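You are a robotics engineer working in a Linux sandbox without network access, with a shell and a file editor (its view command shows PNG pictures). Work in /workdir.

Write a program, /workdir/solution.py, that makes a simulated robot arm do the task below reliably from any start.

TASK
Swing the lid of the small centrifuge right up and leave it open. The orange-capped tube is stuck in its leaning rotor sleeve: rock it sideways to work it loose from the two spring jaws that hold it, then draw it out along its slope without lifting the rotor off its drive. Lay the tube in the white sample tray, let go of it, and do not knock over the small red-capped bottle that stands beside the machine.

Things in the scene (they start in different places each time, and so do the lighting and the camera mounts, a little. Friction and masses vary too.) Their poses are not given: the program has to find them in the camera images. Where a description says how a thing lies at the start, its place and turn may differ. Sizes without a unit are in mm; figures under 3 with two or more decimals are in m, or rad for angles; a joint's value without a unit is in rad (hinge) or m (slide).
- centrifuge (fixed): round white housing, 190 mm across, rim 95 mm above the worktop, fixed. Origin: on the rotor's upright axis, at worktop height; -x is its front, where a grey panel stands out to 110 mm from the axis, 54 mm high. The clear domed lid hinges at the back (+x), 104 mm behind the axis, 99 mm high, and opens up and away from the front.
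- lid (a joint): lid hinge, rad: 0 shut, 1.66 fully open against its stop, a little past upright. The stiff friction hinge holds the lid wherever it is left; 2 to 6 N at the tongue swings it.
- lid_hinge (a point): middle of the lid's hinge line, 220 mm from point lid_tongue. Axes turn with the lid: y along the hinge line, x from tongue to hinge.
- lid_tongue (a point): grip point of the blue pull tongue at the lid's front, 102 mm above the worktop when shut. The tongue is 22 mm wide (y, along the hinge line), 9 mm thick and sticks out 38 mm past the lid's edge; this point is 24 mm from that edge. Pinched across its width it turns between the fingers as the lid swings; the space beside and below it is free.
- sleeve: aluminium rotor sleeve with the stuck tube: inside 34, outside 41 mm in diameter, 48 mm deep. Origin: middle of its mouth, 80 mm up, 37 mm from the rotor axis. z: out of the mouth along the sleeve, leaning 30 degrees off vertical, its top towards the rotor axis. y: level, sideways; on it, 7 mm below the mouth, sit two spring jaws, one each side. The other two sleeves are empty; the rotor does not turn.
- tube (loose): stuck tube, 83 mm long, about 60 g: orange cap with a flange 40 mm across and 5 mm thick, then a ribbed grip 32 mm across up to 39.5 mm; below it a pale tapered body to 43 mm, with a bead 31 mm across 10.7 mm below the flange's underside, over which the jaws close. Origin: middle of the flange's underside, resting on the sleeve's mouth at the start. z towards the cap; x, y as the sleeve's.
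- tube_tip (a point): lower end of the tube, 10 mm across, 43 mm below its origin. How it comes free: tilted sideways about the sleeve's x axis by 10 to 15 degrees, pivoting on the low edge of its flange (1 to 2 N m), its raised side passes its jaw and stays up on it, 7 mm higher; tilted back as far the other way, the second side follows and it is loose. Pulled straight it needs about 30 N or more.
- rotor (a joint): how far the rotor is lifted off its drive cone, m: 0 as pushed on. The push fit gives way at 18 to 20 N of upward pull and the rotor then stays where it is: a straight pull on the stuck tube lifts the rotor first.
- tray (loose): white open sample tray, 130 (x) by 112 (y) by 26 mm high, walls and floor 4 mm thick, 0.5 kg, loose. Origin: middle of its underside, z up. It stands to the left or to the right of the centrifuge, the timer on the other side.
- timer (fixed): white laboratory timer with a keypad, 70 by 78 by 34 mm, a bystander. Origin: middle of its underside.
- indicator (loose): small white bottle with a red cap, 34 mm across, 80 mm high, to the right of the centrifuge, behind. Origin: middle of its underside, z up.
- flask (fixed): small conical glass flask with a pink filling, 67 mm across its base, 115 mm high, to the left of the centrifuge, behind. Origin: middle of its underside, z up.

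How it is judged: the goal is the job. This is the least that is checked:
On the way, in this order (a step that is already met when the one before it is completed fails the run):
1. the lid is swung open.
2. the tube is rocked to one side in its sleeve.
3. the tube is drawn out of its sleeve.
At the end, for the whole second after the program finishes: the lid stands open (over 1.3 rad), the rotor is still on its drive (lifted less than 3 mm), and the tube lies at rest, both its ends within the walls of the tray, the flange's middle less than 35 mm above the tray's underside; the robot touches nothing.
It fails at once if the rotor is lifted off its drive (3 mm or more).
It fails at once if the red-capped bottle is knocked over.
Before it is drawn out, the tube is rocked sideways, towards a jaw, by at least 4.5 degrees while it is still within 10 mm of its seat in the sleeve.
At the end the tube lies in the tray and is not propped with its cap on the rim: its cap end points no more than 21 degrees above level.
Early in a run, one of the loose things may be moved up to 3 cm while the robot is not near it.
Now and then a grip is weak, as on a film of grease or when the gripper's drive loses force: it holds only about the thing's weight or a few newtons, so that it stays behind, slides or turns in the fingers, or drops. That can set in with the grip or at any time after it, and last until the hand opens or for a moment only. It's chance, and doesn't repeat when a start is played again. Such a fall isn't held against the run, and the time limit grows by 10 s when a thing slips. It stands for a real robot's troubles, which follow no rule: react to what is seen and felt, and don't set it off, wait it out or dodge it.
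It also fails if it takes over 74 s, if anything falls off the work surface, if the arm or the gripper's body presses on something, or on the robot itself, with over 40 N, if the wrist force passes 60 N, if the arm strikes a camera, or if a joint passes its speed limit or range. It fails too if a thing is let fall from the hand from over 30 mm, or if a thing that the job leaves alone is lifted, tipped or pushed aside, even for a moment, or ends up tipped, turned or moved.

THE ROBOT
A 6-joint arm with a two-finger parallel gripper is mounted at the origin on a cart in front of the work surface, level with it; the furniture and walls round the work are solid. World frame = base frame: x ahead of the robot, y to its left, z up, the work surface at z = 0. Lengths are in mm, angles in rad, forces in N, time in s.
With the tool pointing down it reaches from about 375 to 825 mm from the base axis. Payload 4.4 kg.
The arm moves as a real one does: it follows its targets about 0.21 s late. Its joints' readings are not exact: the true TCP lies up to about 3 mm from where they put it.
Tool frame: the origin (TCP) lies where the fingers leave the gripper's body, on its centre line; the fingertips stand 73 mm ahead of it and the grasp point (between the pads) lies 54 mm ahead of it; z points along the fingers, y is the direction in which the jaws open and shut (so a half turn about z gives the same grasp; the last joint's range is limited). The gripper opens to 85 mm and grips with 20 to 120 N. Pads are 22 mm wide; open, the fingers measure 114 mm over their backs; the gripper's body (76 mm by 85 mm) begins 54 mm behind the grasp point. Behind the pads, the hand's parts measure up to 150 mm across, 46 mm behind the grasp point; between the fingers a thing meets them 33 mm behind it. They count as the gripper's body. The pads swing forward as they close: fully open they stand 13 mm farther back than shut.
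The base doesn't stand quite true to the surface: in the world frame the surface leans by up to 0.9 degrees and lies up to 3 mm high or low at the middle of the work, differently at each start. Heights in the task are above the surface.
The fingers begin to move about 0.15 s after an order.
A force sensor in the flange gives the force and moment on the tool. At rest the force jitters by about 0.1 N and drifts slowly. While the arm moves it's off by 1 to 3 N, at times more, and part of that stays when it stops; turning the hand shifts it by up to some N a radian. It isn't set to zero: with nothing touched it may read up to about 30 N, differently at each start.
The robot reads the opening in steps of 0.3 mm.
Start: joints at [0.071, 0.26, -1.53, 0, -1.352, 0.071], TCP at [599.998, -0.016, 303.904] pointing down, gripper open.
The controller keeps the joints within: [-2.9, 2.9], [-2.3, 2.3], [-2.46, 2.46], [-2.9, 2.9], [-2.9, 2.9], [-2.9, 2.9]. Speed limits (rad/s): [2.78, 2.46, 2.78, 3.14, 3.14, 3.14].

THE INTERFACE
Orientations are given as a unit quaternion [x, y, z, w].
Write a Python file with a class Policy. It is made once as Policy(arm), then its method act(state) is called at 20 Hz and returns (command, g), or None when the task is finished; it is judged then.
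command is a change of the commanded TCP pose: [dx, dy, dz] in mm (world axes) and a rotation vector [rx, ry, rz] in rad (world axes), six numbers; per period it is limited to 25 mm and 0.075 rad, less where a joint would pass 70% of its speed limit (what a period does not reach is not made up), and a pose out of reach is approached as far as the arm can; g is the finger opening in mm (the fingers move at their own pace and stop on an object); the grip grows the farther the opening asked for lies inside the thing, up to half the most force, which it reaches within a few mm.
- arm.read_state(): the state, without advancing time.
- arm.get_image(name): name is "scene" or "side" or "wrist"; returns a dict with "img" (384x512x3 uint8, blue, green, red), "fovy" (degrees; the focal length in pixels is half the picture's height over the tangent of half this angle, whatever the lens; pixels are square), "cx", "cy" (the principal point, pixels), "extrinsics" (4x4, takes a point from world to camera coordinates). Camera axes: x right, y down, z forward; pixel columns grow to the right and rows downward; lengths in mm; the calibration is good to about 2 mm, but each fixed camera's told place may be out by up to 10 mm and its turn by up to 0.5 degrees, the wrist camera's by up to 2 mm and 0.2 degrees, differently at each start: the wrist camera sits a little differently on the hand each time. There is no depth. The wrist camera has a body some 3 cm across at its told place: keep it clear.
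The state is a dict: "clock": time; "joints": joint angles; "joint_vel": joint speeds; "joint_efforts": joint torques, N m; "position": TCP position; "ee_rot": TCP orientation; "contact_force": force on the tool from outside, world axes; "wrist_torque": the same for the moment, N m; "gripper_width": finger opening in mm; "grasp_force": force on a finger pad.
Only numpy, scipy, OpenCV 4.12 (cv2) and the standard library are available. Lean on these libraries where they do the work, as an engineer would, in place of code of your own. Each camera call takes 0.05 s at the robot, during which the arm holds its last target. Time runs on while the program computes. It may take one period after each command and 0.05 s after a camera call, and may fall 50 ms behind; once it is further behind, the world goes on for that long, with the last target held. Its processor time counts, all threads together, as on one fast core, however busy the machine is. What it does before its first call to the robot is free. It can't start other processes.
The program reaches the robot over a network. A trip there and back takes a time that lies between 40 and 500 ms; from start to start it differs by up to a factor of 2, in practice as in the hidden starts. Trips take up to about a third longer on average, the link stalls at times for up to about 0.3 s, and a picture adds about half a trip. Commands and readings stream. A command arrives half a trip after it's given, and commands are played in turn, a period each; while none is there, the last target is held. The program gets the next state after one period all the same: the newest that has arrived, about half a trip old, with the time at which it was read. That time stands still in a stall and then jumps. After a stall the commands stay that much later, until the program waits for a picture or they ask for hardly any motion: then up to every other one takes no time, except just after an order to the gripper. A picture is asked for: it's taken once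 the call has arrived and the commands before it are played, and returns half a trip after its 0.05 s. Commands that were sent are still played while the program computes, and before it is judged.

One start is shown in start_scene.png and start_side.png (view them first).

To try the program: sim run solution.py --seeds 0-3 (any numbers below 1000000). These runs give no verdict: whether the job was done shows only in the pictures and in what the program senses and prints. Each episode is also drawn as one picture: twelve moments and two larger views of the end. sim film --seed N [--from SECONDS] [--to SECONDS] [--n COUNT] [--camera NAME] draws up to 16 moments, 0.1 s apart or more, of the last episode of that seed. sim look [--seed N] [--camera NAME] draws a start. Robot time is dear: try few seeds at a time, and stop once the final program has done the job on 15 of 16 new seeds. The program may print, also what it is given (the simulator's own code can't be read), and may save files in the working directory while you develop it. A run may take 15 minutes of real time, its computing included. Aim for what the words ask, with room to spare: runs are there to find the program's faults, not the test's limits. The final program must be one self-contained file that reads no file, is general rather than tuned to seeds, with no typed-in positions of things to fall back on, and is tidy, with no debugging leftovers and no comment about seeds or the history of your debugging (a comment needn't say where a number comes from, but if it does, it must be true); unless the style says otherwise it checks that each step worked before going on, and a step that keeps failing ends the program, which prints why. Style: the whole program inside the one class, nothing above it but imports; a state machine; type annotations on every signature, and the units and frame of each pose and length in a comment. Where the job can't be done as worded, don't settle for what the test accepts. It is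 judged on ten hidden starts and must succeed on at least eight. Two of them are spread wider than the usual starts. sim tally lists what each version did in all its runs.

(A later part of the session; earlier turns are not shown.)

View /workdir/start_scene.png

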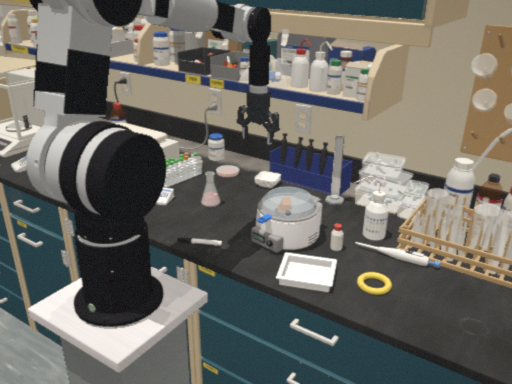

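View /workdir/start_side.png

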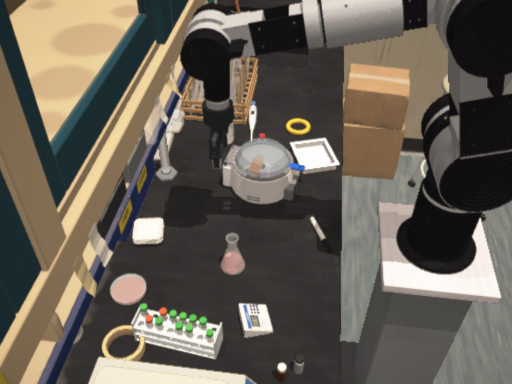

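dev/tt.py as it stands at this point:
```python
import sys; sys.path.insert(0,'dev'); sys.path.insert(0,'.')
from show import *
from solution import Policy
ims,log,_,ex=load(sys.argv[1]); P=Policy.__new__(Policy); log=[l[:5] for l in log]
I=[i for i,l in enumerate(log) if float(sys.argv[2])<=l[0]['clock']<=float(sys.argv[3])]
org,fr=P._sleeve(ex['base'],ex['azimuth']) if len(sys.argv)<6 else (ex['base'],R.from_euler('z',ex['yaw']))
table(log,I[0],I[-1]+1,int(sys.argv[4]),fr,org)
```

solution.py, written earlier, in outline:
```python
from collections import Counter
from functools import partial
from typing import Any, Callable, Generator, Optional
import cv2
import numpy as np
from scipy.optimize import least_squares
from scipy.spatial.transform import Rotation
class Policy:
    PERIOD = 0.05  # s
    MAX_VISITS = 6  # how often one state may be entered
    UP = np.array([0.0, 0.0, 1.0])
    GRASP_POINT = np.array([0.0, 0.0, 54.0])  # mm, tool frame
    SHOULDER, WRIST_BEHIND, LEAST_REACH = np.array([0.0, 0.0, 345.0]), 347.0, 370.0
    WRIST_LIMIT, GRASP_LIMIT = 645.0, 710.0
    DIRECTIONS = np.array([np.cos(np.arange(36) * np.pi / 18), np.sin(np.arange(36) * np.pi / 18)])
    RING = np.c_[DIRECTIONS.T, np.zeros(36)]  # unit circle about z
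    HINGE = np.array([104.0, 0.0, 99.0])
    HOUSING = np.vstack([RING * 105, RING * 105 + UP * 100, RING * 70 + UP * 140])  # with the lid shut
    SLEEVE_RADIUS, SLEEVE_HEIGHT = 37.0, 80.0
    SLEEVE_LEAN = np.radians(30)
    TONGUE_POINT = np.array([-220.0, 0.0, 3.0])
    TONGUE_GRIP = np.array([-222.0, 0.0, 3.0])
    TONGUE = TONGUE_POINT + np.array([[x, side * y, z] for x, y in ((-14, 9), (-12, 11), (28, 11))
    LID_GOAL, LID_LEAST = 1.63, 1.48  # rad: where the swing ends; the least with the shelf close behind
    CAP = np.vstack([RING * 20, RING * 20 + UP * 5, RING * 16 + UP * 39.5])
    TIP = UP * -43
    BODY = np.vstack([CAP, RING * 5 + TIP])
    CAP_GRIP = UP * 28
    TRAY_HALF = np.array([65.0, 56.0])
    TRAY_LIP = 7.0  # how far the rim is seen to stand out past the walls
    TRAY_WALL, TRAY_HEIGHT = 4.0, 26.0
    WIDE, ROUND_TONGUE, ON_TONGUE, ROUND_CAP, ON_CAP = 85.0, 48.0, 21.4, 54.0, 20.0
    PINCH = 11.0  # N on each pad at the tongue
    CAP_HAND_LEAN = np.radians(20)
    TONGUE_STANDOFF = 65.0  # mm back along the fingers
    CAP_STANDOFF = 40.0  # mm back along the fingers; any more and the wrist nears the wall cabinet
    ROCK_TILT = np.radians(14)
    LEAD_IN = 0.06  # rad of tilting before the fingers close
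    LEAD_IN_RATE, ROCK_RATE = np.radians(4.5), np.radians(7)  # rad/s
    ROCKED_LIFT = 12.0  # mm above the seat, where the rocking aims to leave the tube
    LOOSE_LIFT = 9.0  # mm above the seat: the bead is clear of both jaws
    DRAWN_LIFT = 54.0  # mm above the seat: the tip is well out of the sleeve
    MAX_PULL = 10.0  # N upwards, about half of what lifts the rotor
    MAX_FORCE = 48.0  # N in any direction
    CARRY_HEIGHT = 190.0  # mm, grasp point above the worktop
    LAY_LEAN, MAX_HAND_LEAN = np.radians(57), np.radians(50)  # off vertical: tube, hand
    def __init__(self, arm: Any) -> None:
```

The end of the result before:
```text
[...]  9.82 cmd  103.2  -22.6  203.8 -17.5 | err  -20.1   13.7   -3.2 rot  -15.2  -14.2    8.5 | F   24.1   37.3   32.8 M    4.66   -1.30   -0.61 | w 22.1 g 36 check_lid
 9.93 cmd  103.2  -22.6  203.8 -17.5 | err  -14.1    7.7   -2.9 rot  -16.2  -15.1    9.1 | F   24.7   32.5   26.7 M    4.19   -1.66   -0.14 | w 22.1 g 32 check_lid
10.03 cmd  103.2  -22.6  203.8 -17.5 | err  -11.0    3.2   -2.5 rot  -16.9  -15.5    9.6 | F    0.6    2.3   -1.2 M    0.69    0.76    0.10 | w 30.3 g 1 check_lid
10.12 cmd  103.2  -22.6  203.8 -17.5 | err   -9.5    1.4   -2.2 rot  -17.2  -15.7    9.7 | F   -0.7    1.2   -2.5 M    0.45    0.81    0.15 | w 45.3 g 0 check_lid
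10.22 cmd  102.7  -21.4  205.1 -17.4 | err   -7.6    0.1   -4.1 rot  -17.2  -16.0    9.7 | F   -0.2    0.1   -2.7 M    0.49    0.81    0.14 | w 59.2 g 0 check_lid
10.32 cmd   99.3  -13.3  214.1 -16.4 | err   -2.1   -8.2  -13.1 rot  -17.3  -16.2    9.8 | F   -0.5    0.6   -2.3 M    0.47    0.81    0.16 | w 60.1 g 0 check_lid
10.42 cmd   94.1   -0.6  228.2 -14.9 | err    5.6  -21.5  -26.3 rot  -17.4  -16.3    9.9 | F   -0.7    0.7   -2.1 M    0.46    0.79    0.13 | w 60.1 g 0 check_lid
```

```bash
cd /workdir && cat dev/show.py; python3 dev/tt.py 219655170 5.4 10.2 3 w; echo;  python3 dev/tt.py 219654985 4.9 11.3 4 w
```

```bash
cd /workdir && cat > dev/c1.py <<'E'
import sys; sys.path.insert(0,'dev'); sys.path.insert(0,'.')
from show import *
from solution import Policy
import cv2
ims,log,_,ex=load('219654986'); P=Policy.__new__(Policy); P.__dict__.update(ex)
out=[]
for n,d,st in ims:
    if 43<st['clock']<50:
        print(n,st['clock'],P._spot_cap(d))
        hsv=cv2.cvtColor(d['img'],cv2.COLOR_BGR2HSV)
        out.append(np.vstack([d['img'],cv2.cvtColor(P._orange(d),cv2.COLOR_GRAY2BGR)]))
        m=(hsv[...,1]>150)&(hsv[...,2]>45)
        print(np.bincount(hsv[...,0][m])[:35])
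cv2.imwrite('pics/a.png',np.hstack(out[-3:]))
E
python3 dev/c1.py
```

```text
import pickle,glob,sys,os,numpy as np,cv2
from scipy.spatial.transform import Rotation as R
np.set_printoptions(precision=1,suppress=True,linewidth=200,floatmode='fixed',sign=' ')
def load(i=None):
    f=f'data/run_{i}.pkl' if i and i!='-' else max(glob.glob('data/run_*'),key=os.path.getmtime)
    h=open(f,'rb'); D={'im':[],'log':[],'ex':[]}
    try:
        while 1: k,v=pickle.load(h); D[k].append(v)
    except EOFError: pass
    return D['im'],D['log'],D['ex'],D['ex'][-1]
def sheet(ims,out='pics/a.png',cols=4):
    L=[]
    for n,d,st in ims:
        im=d['img'].copy(); cv2.putText(im,f"{len(L)} {st['clock']:.1f}",(5,20),0,.6,(0,255,255),2); L.append(im)
    while len(L)%cols: L.append(L[0]*0)
    cv2.imwrite(out,np.vstack([np.hstack(L[i:i+cols]) for i in range(0,len(L),cols)]))
def fmt(v,p=1): return ' '.join(f'{x:{4+p+1}.{p}f}' for x in v)
def table(log,a,b,step,fr=R.identity(),org=np.zeros(3),marks={}):
    f0=np.mean([l[0]['contact_force'] for l in log[a-3:a+1]],0); m0=log[a][0]['wrist_torque']; r0=R.from_quat(log[a][2])
    for i in range(a,min(b,len(log))):
        if i in marks: print('--',marks[i])
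        if (i-a)%step: continue
        st,p,q,g,ph=log[i]; r=R.from_quat(st['ee_rot']); h=st['position']+r.apply([0,0,54]); I=fr.inv()
        print(f"{st['clock']:5.2f} cmd",fmt(I.apply(p-org)),f"{np.degrees(I.apply((R.from_quat(q)*r0.inv()).as_rotvec())[0]):5.1f}",'| err',fmt(I.apply(h-p)),'rot',fmt(np.degrees(I.apply((r*r0.inv()).as_rotvec()))),'| F',fmt(I.apply(st['contact_force']-f0)),'M',fmt(I.apply(st['wrist_torque']-m0),2),f"| w {st['gripper_width']:.1f} g {st['grasp_force']:.0f}",ph)
if __name__=='__main__':
    ims,log,marks,ex=load(sys.argv[1] if len(sys.argv)>1 else None); sheet(ims)
    m=dict(marks); mm={v:k for k,v in marks}
    if 'pregrip' in m: table(log,m['pregrip'],m.get('release',9999)+10,5,R.from_euler('z',ex['x'][3]),marks=mm)
    if 'tube_pregrip' in m: table(log,m['tube_pregrip'],9999,3,ex['sl'],ex['mouth'],mm)
 5.42 cmd -118.2    0.9  100.7   0.0 | err    0.4   -0.1    0.6 rot   -0.1   -0.1    0.1 | F    1.7    4.7    0.9 M    0.00    0.00    0.00 | w 21.8 g 17 grip_tongue
 5.57 cmd -118.2    0.9  100.8   0.0 | err    0.4   -0.2    0.6 rot   -0.0   -0.1    0.0 | F    2.4    5.6    1.0 M    0.21   -0.08    0.00 | w 21.8 g 17 swing_lid
 5.72 cmd -118.2    0.9  102.0  -0.0 | err    0.4   -0.2   -0.6 rot   -0.1   -0.1    0.0 | F    2.5    5.7    1.2 M    0.21   -0.09   -0.00 | w 21.8 g 17 swing_lid
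 5.88 cmd -118.1    0.9  104.6   0.0 | err    0.3   -0.2   -3.2 rot   -0.0   -0.1    0.0 | F    2.5    5.7    0.9 M    0.20   -0.09   -0.01 | w 21.8 g 17 swing_lid
 6.03 cmd -118.0    0.9  108.4   0.0 | err    0.2   -0.1   -7.1 rot   -0.1   -0.1    0.1 | F    2.5    5.7    1.2 M    0.21   -0.09   -0.00 | w 21.8 g 17 swing_lid
 6.17 cmd -117.7    0.9  113.5   0.0 | err   -0.1   -0.1  -12.2 rot   -0.0   -0.1    0.1 | F    2.4    5.7    1.2 M    0.21   -0.10   -0.01 | w 21.8 g 17 swing_lid
 6.33 cmd -117.1    0.9  119.7   0.0 | err   -0.7   -0.1  -17.8 rot   -0.1   -0.1    0.0 | F   10.2    5.0   -4.7 M    0.04   -1.36    0.00 | w 21.8 g 16 swing_lid
 6.47 cmd -116.3    0.9  127.0  -0.0 | err   -1.6   -0.1  -21.9 rot   -0.1   -0.2    0.0 | F   23.8    4.1   -6.0 M    0.03   -3.66   -0.02 | w 21.8 g 16 swing_lid
 6.61 cmd -115.0    0.9  135.2  -0.0 | err   -3.1   -0.0  -25.9 rot   -0.1   -0.2    0.1 | F   26.2    3.0   -6.3 M   -0.22   -4.12   -0.00 | w 21.8 g 16 swing_lid
 6.78 cmd -113.3    0.9  144.2   0.0 | err   -4.6   -0.1  -27.6 rot   -0.1   -0.2    0.0 | F   22.1    6.9   -7.2 M    0.35   -3.30   -0.00 | w 21.8 g 16 swing_lid
 6.92 cmd -111.0    0.9  154.0   0.0 | err   -6.5   -0.1  -30.2 rot   -0.1   -0.3    0.0 | F   20.2   11.0   -7.0 M    1.16   -3.00   -0.04 | w 21.8 g 16 swing_lid
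 7.07 cmd -108.0    1.1  164.4   0.0 | err   -8.9   -0.4  -33.0 rot   -0.1   -0.4    0.1 | F   17.2   17.7   -7.5 M    2.35   -2.43   -0.03 | w 21.8 g 16 swing_lid
 7.22 cmd -104.3    1.3  175.2   0.0 | err  -11.3   -0.6  -34.4 rot   -0.1   -0.6    0.1 | F   11.8   18.8   -8.1 M    2.44   -1.60    0.02 | w 21.8 g 16 swing_lid
 7.37 cmd  -99.7    1.6  186.4   0.0 | err  -14.1   -0.8  -36.6 rot   -0.1   -0.9    0.0 | F    5.7   18.1   -7.4 M    2.29   -0.73    0.05 | w 21.8 g 15 swing_lid
 7.52 cmd  -94.4    1.8  197.8   0.0 | err  -16.9   -1.0  -37.9 rot   -0.1   -1.3    0.0 | F    0.6   18.0   -6.6 M    2.24    0.34    0.12 | w 21.8 g 14 swing_lid
 7.67 cmd  -88.1    2.0  209.3  -0.0 | err  -19.7   -1.1  -38.2 rot   -0.1   -1.8    0.0 | F   -5.2   18.1   -3.7 M    2.23    1.49    0.19 | w 21.8 g 13 swing_lid
 7.83 cmd  -81.0    2.2  220.7   0.0 | err  -22.5   -1.3  -38.7 rot   -0.1   -2.5    0.0 | F  -11.1   17.8   -1.4 M    2.32    2.49    0.27 | w 21.8 g 13 swing_lid
 7.97 cmd  -73.1    2.4  231.9   0.0 | err  -25.5   -1.5  -39.3 rot   -0.0   -3.4   -0.0 | F  -17.0   19.7    0.3 M    2.49    3.22    0.36 | w 21.8 g 13 swing_lid
 8.12 cmd  -64.3    2.7  242.7   0.0 | err  -27.8   -1.7  -38.8 rot   -0.0   -4.4   -0.0 | F  -18.3   20.8    4.2 M    2.72    3.57    0.45 | w 21.8 g 14 swing_lid
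 8.28 cmd  -54.8    3.0  253.1  -0.0 | err  -29.3   -2.0  -37.3 rot   -0.0   -5.7   -0.1 | F  -18.1   21.8    5.2 M    3.01    3.58    0.58 | w 21.8 g 14 swing_lid
 8.41 cmd  -44.5    3.3  262.9   0.0 | err  -32.5   -2.2  -37.3 rot   -0.0   -6.9   -0.1 | F   -9.4   20.1    0.2 M    2.59    2.34    0.50 | w 21.8 g 13 swing_lid
 8.57 cmd  -33.7    3.5  272.0   0.0 | err  -35.0   -2.3  -35.3 rot    0.0   -8.3   -0.1 | F   -9.4   17.2    1.0 M    2.05    2.13    0.50 | w 21.8 g 13 swing_lid
 8.72 cmd  -22.4    3.7  280.4  -0.0 | err  -37.1   -2.4  -33.7 rot    0.0   -9.8   -0.2 | F  -15.7   17.8    7.6 M    2.31    3.12    0.64 | w 21.8 g 13 swing_lid
 8.84 cmd  -10.8    3.9  287.9   0.0 | err  -40.0   -2.7  -33.2 rot    0.0  -11.3   -0.2 | F  -16.3   19.0    9.7 M    2.51    3.13    0.76 | w 21.8 g 14 swing_lid
 8.84 cmd    1.1    3.9  294.6  -0.0 | err  -51.9   -2.7  -39.8 rot    0.0  -11.3   -0.2 | F  -16.3   19.0    9.7 M    2.51    3.13    0.76 | w 21.8 g 14 swing_lid
 9.17 cmd   13.1    4.1  300.4   0.0 | err  -42.1   -2.9  -28.8 rot   -0.0  -15.1   -0.2 | F  -10.4   21.2    6.0 M    2.82    2.19    1.00 | w 21.8 g 14 swing_lid
 9.32 cmd   25.1    4.4  305.3  -0.0 | err  -50.4   -3.2  -31.3 rot   -0.0  -15.7   -0.2 | F  -23.7   22.3   19.9 M    2.95    3.88    0.96 | w 21.8 g 19 swing_lid
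 9.47 cmd   32.9    4.6  308.1   0.0 | err  -49.9   -3.4  -28.8 rot   -0.0  -17.2   -0.2 | F  -31.3   22.6   31.3 M    3.13    4.88    0.95 | w 22.1 g 32 check_lid
 9.62 cmd   32.9    4.6  308.1   0.0 | err  -38.4   -3.4  -21.8 rot   -0.0  -19.3   -0.2 | F  -30.9   25.2   36.6 M    3.50    4.17    1.27 | w 22.1 g 37 check_lid
 9.77 cmd   32.9    4.6  308.1   0.0 | err  -25.6   -3.5  -15.1 rot   -0.1  -21.6   -0.2 | F  -27.0   26.9   39.7 M    3.69    2.97    1.66 | w 22.1 g 37 check_lid
 9.93 cmd   32.9    4.6  308.1   0.0 | err  -12.8   -3.5   -9.6 rot   -0.1  -23.9   -0.2 | F  -20.1   26.8   35.5 M    3.63    1.81    1.98 | w 22.1 g 32 check_lid
10.07 cmd   32.9    4.6  308.1   0.0 | err   -6.4   -4.7   -7.0 rot   -0.3  -25.1   -0.2 | F    0.1    0.9   -2.0 M   -0.41    0.77    0.36 | w 37.9 g 0 check_lid

 4.90 cmd -117.9   -0.9  101.5   0.0 | err    0.5   -0.4    0.9 rot   -0.1   -0.1    0.1 | F   -0.5    2.9    1.7 M    0.00    0.00    0.00 | w 21.8 g 17 grip_tongue
 5.10 cmd -117.9   -0.9  102.2  -0.0 | err    0.5   -0.3    0.2 rot   -0.1   -0.1    0.1 | F   -0.2    3.1    1.5 M   -0.01   -0.00    0.01 | w 21.8 g 17 swing_lid
 5.30 cmd -117.8   -0.9  105.4   0.0 | err    0.4   -0.4   -2.9 rot   -0.1   -0.1    0.1 | F   -0.1    3.1    1.1 M    0.00    0.00    0.00 | w 21.8 g 17 swing_lid
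 5.50 cmd -117.6   -0.9  110.8   0.0 | err    0.2   -0.4   -8.4 rot   -0.1   -0.1    0.1 | F   -0.4    3.4    1.7 M    0.01   -0.01   -0.00 | w 21.8 g 17 swing_lid
 5.69 cmd -117.0   -0.9  118.4  -0.0 | err   -0.6   -0.6  -14.9 rot   -0.1   -0.1    0.1 | F   23.2   13.3   -6.2 M    1.75   -3.99    0.04 | w 21.8 g 16 swing_lid
 5.90 cmd -116.0   -0.8  127.8   0.0 | err   -2.0   -0.7  -18.8 rot   -0.1   -0.2    0.1 | F   27.8   12.1   -7.4 M    1.60   -4.91    0.02 | w 21.8 g 15 swing_lid
 6.10 cmd -114.2   -0.8  138.9   0.0 | err   -3.7   -0.7  -21.8 rot   -0.1   -0.2    0.1 | F   23.7    9.4   -9.4 M    1.13   -4.03    0.07 | w 21.8 g 15 swing_lid
 6.29 cmd -111.5   -0.8  151.5  -0.0 | err   -5.8   -0.7  -25.2 rot   -0.1   -0.2    0.1 | F   19.2    5.3   -9.6 M    0.33   -3.52    0.08 | w 21.8 g 15 swing_lid
 6.50 cmd -107.7   -0.8  165.2  -0.0 | err   -8.3   -0.6  -27.3 rot   -0.1   -0.5    0.1 | F   16.1   -2.9   -9.8 M   -1.01   -2.71    0.10 | w 21.8 g 15 swing_lid
 6.70 cmd -102.5   -0.9  179.8   0.0 | err  -11.1   -0.7  -29.5 rot   -0.1   -0.8    0.0 | F   10.2   -1.3   -9.1 M   -0.84   -1.73    0.09 | w 21.8 g 15 swing_lid
 6.90 cmd  -95.9   -1.1  194.8   0.0 | err  -14.2   -0.5  -31.1 rot   -0.0   -1.4   -0.0 | F    4.0   -7.4   -7.3 M   -1.84   -0.74    0.05 | w 21.8 g 14 swing_lid
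 7.10 cmd  -87.8   -1.5  210.1  -0.0 | err  -17.4   -0.1  -32.2 rot    0.0   -2.2   -0.0 | F   -1.1  -13.4   -5.6 M   -2.91    0.38   -0.04 | w 21.8 g 13 swing_lid
 7.30 cmd  -78.1   -1.8  225.3   0.0 | err  -20.4    0.0  -32.6 rot    0.1   -3.3   -0.1 | F   -8.2  -10.1   -3.6 M   -2.34    1.49   -0.12 | w 21.8 g 12 swing_lid
 7.50 cmd  -67.0   -2.1  240.0   0.0 | err  -22.8    0.2  -32.2 rot    0.1   -4.7   -0.0 | F  -11.1   -8.1   -0.9 M   -1.99    1.87   -0.15 | w 21.8 g 12 swing_lid
 7.70 cmd  -54.4   -2.3  253.9   0.0 | err  -25.2    0.3  -31.2 rot    0.1   -6.4   -0.0 | F   -2.3   -5.6   -6.5 M   -1.56    0.51   -0.14 | w 21.8 g 11 swing_lid
 7.90 cmd  -40.7   -2.4  266.8   0.0 | err  -28.9    0.2  -30.1 rot    0.1   -8.0    0.0 | F   -3.9   -2.6   -3.9 M   -1.13    0.82   -0.14 | w 21.8 g 11 swing_lid
 8.10 cmd  -25.9   -2.4  278.5   0.0 | err  -30.8    0.2  -28.4 rot    0.1  -10.2    0.1 | F   -9.3   -1.9    0.1 M   -0.95    1.47   -0.18 | w 21.8 g 12 swing_lid
 8.30 cmd  -10.4   -2.5  288.7  -0.0 | err  -31.7    0.2  -26.2 rot    0.1  -12.7    0.1 | F   -8.7   -0.8    3.4 M   -0.84    1.44   -0.20 | w 21.8 g 12 swing_lid
 8.50 cmd    5.4   -2.5  297.4   0.0 | err  -32.4    0.1  -24.0 rot    0.1  -15.3    0.1 | F  -13.5   -0.7    8.4 M   -0.62    2.14   -0.12 | w 21.8 g 18 swing_lid
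 8.70 cmd   21.4   -2.6  304.6   0.0 | err  -32.6    0.1  -20.9 rot    0.1  -18.1    0.1 | F  -21.3    0.6   22.5 M   -0.30    2.83    0.07 | w 21.8 g 30 swing_lid
 8.90 cmd   37.1   -2.6  310.2   0.0 | err  -31.1    0.1  -17.4 rot    0.1  -21.2    0.1 | F  -17.7    0.7   22.9 M   -0.22    1.62   -0.00 | w 21.8 g 28 swing_lid
 9.10 cmd   52.3   -2.7  314.4   0.0 | err  -28.8    0.3  -13.9 rot    0.1  -24.3    0.1 | F    2.4   -5.7  -11.8 M   -1.02    0.48   -0.69 | w 22.1 g 7 swing_lid
 9.30 cmd   66.5   -2.9  317.3  -0.0 | err  -25.3    0.7   -8.0 rot    0.1  -27.6    0.0 | F    2.2   -6.5  -14.9 M   -1.23    0.74   -0.98 | w 22.1 g 7 swing_lid
 9.50 cmd   79.6   -3.0  319.2   0.0 | err  -23.2    0.5   -4.7 rot    0.2  -30.6   -0.0 | F    1.1   -0.3  -10.1 M   -0.22    0.66   -0.45 | w 22.1 g 4 swing_lid
 9.69 cmd   91.2   -3.0  320.2   0.0 | err  -21.5    0.5   -1.5 rot    0.2  -33.4   -0.0 | F    1.7    2.2  -10.2 M    0.06    0.81   -0.32 | w 22.1 g 4 swing_lid
 9.90 cmd  101.2   -3.0  320.5   0.0 | err  -18.3    0.5    0.8 rot    0.2  -36.2   -0.0 | F   -0.7    4.0   -7.3 M    0.41    0.69   -0.07 | w 22.1 g 5 swing_lid
10.10 cmd  109.3   -2.9  320.5  -0.0 | err  -14.1    0.3    1.7 rot    0.1  -38.7   -0.1 | F   -0.8   16.8   -1.0 M    2.04    0.12    1.22 | w 22.1 g 6 swing_lid
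10.30 cmd  115.2   -2.9  320.3   0.0 | err  -10.7    0.3    2.0 rot    0.1  -40.8   -0.1 | F   -1.0   16.8   -2.2 M    2.13    0.21    1.35 | w 22.1 g 7 swing_lid
10.50 cmd  119.0   -2.8  320.0   0.0 | err   -7.3    0.2    1.9 rot    0.1  -42.4   -0.1 | F   -0.1   17.7   -1.6 M    2.26    0.26    1.54 | w 22.1 g 8 swing_lid
10.70 cmd  120.2   -2.6  320.0   0.0 | err   -3.5    0.1    1.7 rot    0.1  -43.6   -0.1 | F   -0.8   18.4   -2.1 M    2.36    0.22    1.67 | w 22.1 g 8 swing_lid
10.89 cmd  120.2   -2.6  320.0   0.0 | err   -0.8    0.1    1.5 rot    0.1  -44.2   -0.1 | F   -0.3   19.9   -1.4 M    2.47    0.16    1.81 | w 21.8 g 9 swing_lid
11.10 cmd  120.2   -2.6  320.0   0.0 | err   -0.0    0.1    1.4 rot    0.1  -44.4   -0.1 | F   -0.7   20.4   -2.4 M    2.51    0.37    1.87 | w 21.8 g 9 swing_lid
11.30 cmd  120.2   -2.6  320.0   0.0 | err    0.1    0.1    1.4 rot    0.1  -44.4   -0.1 | F   -0.5   20.9   -2.8 M    2.53    0.42    1.90 | w 21.8 g 9 check_lid
```

```text
wrist 45.6417 None
[    0     0     0     0     0     0     0     0     0    58   169     1     0     0     0     0     0     0     0     0     0     0   106  1935   235    38]
wrist 46.0667 None
[    0     0     0     0     0     0     0     0     0    54   171     4     0     0     0     0     0     0     0     0     0     0   118  1947   245    43]
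side 46.2167 [ 395.3 -355.8   13.1]
[   0    2   24    2    0    0    0    4   27   95   71   50    2    3   52    5    0    0    0    0    0    2   74   41  273   32   29   24   47    0    0    0    0    0    0]
wrist 47.2417 None
[    0     0     0     0     0     0     0     0     0    18    21     7     1     0     0     0     0     0     0     0     0     0   141  1928   214    38]
wrist 47.6667 None
[    0     0     0     0     0     0     0     0     0    21    16     6     3     0     0     0     0     0     0     0     0     0   107  1960   221    33     1]
wrist 48.6833 None
[    0     0     0     0     0     0     0     0     0   159   263   173    56     6     0     0     0     0     0     0     0     0    90  3307   400    84]
```

View /workdir/pics/a.png

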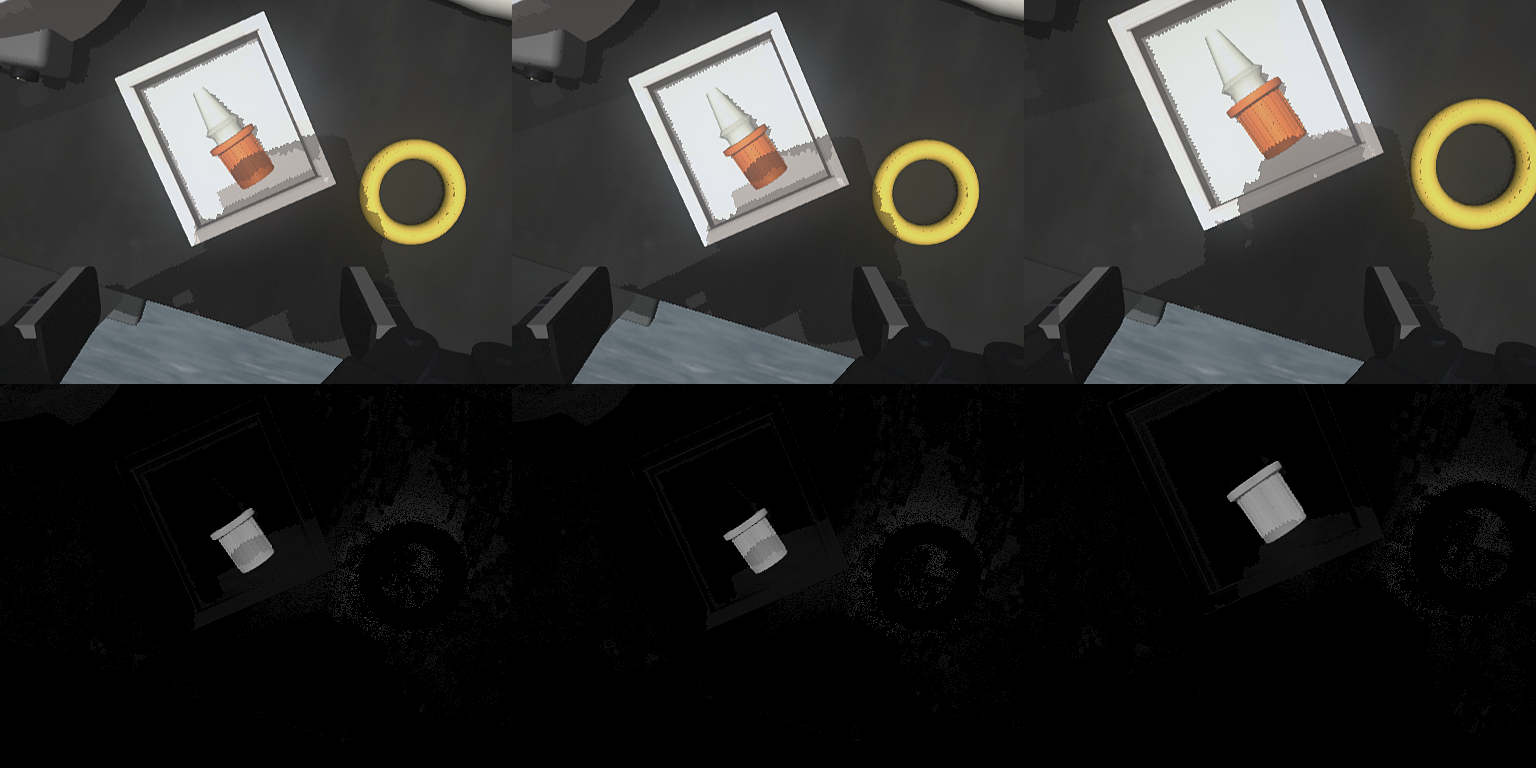

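```bash
cd /workdir && cat > dev/c2.py <<'E'
import sys; sys.path.insert(0,'dev'); sys.path.insert(0,'.')
from show import *
from solution import Policy
fs=sorted(glob.glob('data/run_*'),key=os.path.getmtime)[-11:]
for f in fs:
    try: ims,log,exs,ex=load(f[9:-4])
    except Exception as e: print(f,e); continue
    P=Policy.__new__(Policy); P.__dict__.update(exs[0])
    L=[l for l in log if l[4]=='swing_lid']
    if not L: continue
    print(f,P.base,np.degrees(P.yaw).round(1), 'later base',ex['base'])
    T=[];
    for l in L:
        P.state=l[0]; o=P._turn(-P.yaw).apply(P._hand_now()[0]-P.base)-P.HINGE; th=np.arctan2(o[2],-o[0]); F=P._turn(-P.yaw).apply(l[5])
        T.append((th,np.hypot(o[0],o[2]),F@[-np.cos(th),0,np.sin(th)],F[1],l[0]['grasp_force']))
    T=np.array(T); a=np.arange(0.05,1.66,.1); k=np.maximum.accumulate(T[:,0])
    for j,n in ((1,'r '),(2,'Fr'),(3,'Fy'),(4,'g ')): print('  ',n,fmt(np.interp(a,k,T[:,j]),0))
    t=L[-1][0]['clock']; v=[d for n,d,st in ims if t<st['clock']<t+3 and n=='wrist'][0]
    ang=P._lid_angle(v)
    if ang is None: continue
    m=lambda x:P._lid_points(P.base,P.yaw,x[0],P.TONGUE+[-x[1],x[2],0])
    o=P._outline(v,P._colour(v,100,110),m([ang,0,0]),15)
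    print('   tongue fit',P._fit([(v,m,o)],np.array([ang,0,0.]),np.array([.1,10,10])))
    b=P._blue(ims[1][1]); print('   blue sat',[np.percentile(P._blue(d)[P._blue(d)>90],[10,50]) for n,d,s in ims[:3]])
E
python3 dev/c2.py
```

```text
data/run_218206302.pkl [585.7 -29.1  -7.0] 6.1 later base [587.5 -28.3  -7.0]
   r    221   221   222   222   221   221   220   220   221   222   222   221   221   221   221   221   221
   Fr    -1    -2   -25    -7    10    13    12   -11   -23    -3     0     1     3     4     5     4     2
   Fy    22    16     9     3   -10    -8    -5    -4    -7    -5    -7    -5    -3    -2    -3    -4    -5
   g     27    27    26    27    28    29    30    28    26    28    29    29    29    30    30    30    29
   tongue fit (array([  1.7, -38.1,   6.3]), np.float64(2.254553896007889))
   blue sat [array([  94.0,  130.5]), array([ 138.6,  150.0]), array([ 153.0,  162.0])]
data/run_218632804.pkl [583.8  61.6  -5.7] -4.8 later base [583.9  62.6  -5.0]
   r    222   222   222   222   222   221   221   221   222   223   224   224   224   223   223   223   223
   Fr    -4    -6    -4    -0     1     4     4    -3   -27   -27    -2     2     2     2     3     2     2
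   Fy    -5   -13   -13   -14   -13   -13   -13   -12    -6    -7    -8    -9    -9    -8    -7    -7    -6
   g     27    27    27    27    28    29    29    29    27    26    29    29    30    30    31    31    32
   tongue fit (array([  1.6, -15.8,  -1.1]), np.float64(0.4747486881619132))
   blue sat [array([ 102.0,  130.0]), array([ 152.0,  162.0]), array([ 131.0,  150.0])]
data/run_218834636.pkl [586.5 -29.2  -6.7] 6.2 later base [587.7 -28.6  -6.4]
   r    222   221   221   221   221   222   222   222   223   225   226   226   225   225   225   225   225
   Fr    -5    -4    -6    -6    -7   -10    -9   -10   -37   -34    -6    -2    -4    -4    -4    -3    -4
   Fy     1    13    14    11    13    11    10     9     4     6    10    11    11    10    11    10     9
   g     26    27    27    27    27    27    26    26    25    24    27    27    27    27    26    26    26
   tongue fit (array([  1.7, -34.6,   5.9]), np.float64(2.1866043707911302))
   blue sat [array([  94.0,  130.5]), array([ 144.0,  157.0]), array([ 148.0,  158.0])]
data/run_219077629.pkl [586.0 -29.1  -6.7] 6.1 later base [587.8 -28.6  -6.6]
   r    222   222   222   222   221   220   219   219   217   216   215   215   216   218   220   221   222
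   Fr   -31   -14    -2     9    18    20    -1    17    25    24    22    16   -24   -20   -14    -1     1
   Fy     3     6     6     7     8    11     9    12    15    18    21    24    26    34    29    24    14
   g     20    20    20    21    22    23    21    24    26    27    28    27    23    24    22    23    23
   tongue fit (array([  1.7, -41.2,   6.2]), np.float64(4.572070479393873))
   blue sat [array([  94.0,  130.5]), array([ 144.0,  157.0]), array([ 148.0,  160.0])]
data/run_219228001.pkl [ 586.8 -121.1   -3.4] -3.2 later base [ 586.8 -121.1   -3.4]
   r    222   223   223   223   222   221   221   221   221   220   219   219   220   222   224   225   225
   Fr   -34   -16    -1    19    18    17   -13     4    15    21    24    20   -28   -33   -26   -10    -0
   Fy    -6   -11    -4    -2    -3    -5   -11   -12   -12   -12    -9    -9   -13   -14   -11    -6    -4
   g     19    19    19    20    21    22    20    23    25    28    29    31    27    26    25    25    24
   tongue fit (array([ 1.6, -6.0, -0.9]), np.float64(0.568865841409921))
   blue sat [array([ 109.0,  127.0]), array([ 118.0,  165.0]), array([ 158.0,  163.0])]
data/run_219229385.pkl [598.6 -43.0  -3.1] -3.5 later base [599.9 -45.0  -0.3]
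   r    222   223   223   222   221   221   221   221   221   221   220   220   221   224   226   227   228
   Fr   -31   -13    -1    16    16    14   -16    -8    17    14    13     3   -33   -23   -22    -8    -2
   Fy    -6    -5    -2    -3    -2     1     6     7    12    15    18    21    20    27    38    29    17
   g     19    19    20    21    21    22    21    22    25    25    26    25    21    21    21    19    19
   tongue fit (array([ 1.6, -9.9,  3.2]), np.float64(0.6005598279747034))
   blue sat [array([ 107.0,  135.0]), array([ 138.0,  156.0]), array([ 159.0,  168.0])]
data/run_219492443.pkl [ 586.8 -121.1   -3.4] -3.2 later base [ 586.0 -120.4   -2.3]
   r    222   224   224   224   223   222   223   223   222   221   220   220   220   224   227   228   229
   Fr   -32   -18    -7     7    12    11   -13     6    13    15    16    16   -20   -18   -14    -4    -0
   Fy    -7   -13    -8    -6    -6    -8   -11    -9    -7    -8    -7    -8   -12    -9    -7    -6    -6
   g     15    15    15    14    13    13    11    13    14    15    16    17    14    11     8     7     7
   tongue fit (array([ 1.6, -5.5, -0.9]), np.float64(0.6245385578563766))
   blue sat [array([ 109.0,  127.0]), array([ 118.0,  165.0]), array([ 158.0,  163.0])]
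data/run_219654989.pkl [552.7 -76.8  -7.0] -10.8 later base [554.2 -77.4  -7.0]
   r    223   224   224   224   223   222   222   221   219   218   216   216   218   220   222   223   224
   Fr   -27   -17    -7     3    12    14    -1    12    11    10    10    -0   -12    -5    -9     0     3
   Fy    11     6     9    10    12    13    14    13    13    12    12    10     7    10    14    15     3
   g     15    14    14    14    13    13    11    12    12    12    12    10     9    10     9    10    10
   tongue fit (array([ 1.6, -9.0,  3.5]), np.float64(0.4785047322550362))
   blue sat [array([ 111.0,  133.0]), array([ 125.0,  147.0]), array([ 153.0,  161.0])]
data/run_219655170.pkl [ 574.4 -124.0   -7.5] 2.3 later base [ 574.7 -124.9   -6.2]
   r    222   223   224   224   223   222   222   221   220   218   220   221   223   223   223   223   223
   Fr   -28   -19    -7     6    16    19     2    18    16    38    34    26     4     6     4     2     4
   Fy     1    16    16    17    18    20    15    16    19    21    14     7     7     0    -9   -21   -11
   g     16    16    15    13    13    14    12    13    14    24    24    21    16    15    15    15    10
   tongue fit (array([ 1.6, -5.4,  1.4]), np.float64(0.5007973136507301))
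   blue sat [array([ 112.0,  137.0]), array([ 124.0,  162.0]), array([ 153.0,  167.0])]
data/run_219654985.pkl [586.4 -50.5  -8.4] -4.7 later base [586.4 -49.5  -7.9]
   r    222   223   224   224   223   222   222   221   220   218   218   217   219   221   224   224   223
   Fr   -26   -16    -7     1    10    10    -0    10    12    25    32    18   -13    -7    -6     2     0
   Fy     5    -5   -11   -19   -17   -15   -11    -9    -9    -7    -7    -9   -15    -8    -4     9    13
   g     15    15    15    13    12    12    11    12    13    23    29    19     7     4     4     7     9
   tongue fit (array([ 1.7, -6.2, -0.5]), np.float64(0.5213008046608844))
   blue sat [array([ 107.6,  136.0]), array([ 145.0,  165.0]), array([ 156.0,  162.0])]
data/run_219654986.pkl [ 521.2 -139.1   -9.3] 8.2 later base [ 522.6 -139.0   -8.9]
   r    223   225   225   225   224   223   222   223   222   221   220   219   219   222   226   227   227
   Fr   -28   -15    -5    15    15    16     8     4    10    11    12    12    -0   -20    -6    13    12
   Fy    14    -4     1    -4    -3    -2    -3   -12   -12   -14   -18   -23   -21   -16    -5     2     2
   g     13    13    13    13    14    14    13    11    12    12    13    16    15    11     9     8     8
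   tongue fit (array([ 1.6, -6.0,  0.8]), np.float64(0.35645768666729477))
   blue sat [array([ 113.0,  144.0]), array([ 143.3,  157.0]), array([ 143.0,  158.0])]
```

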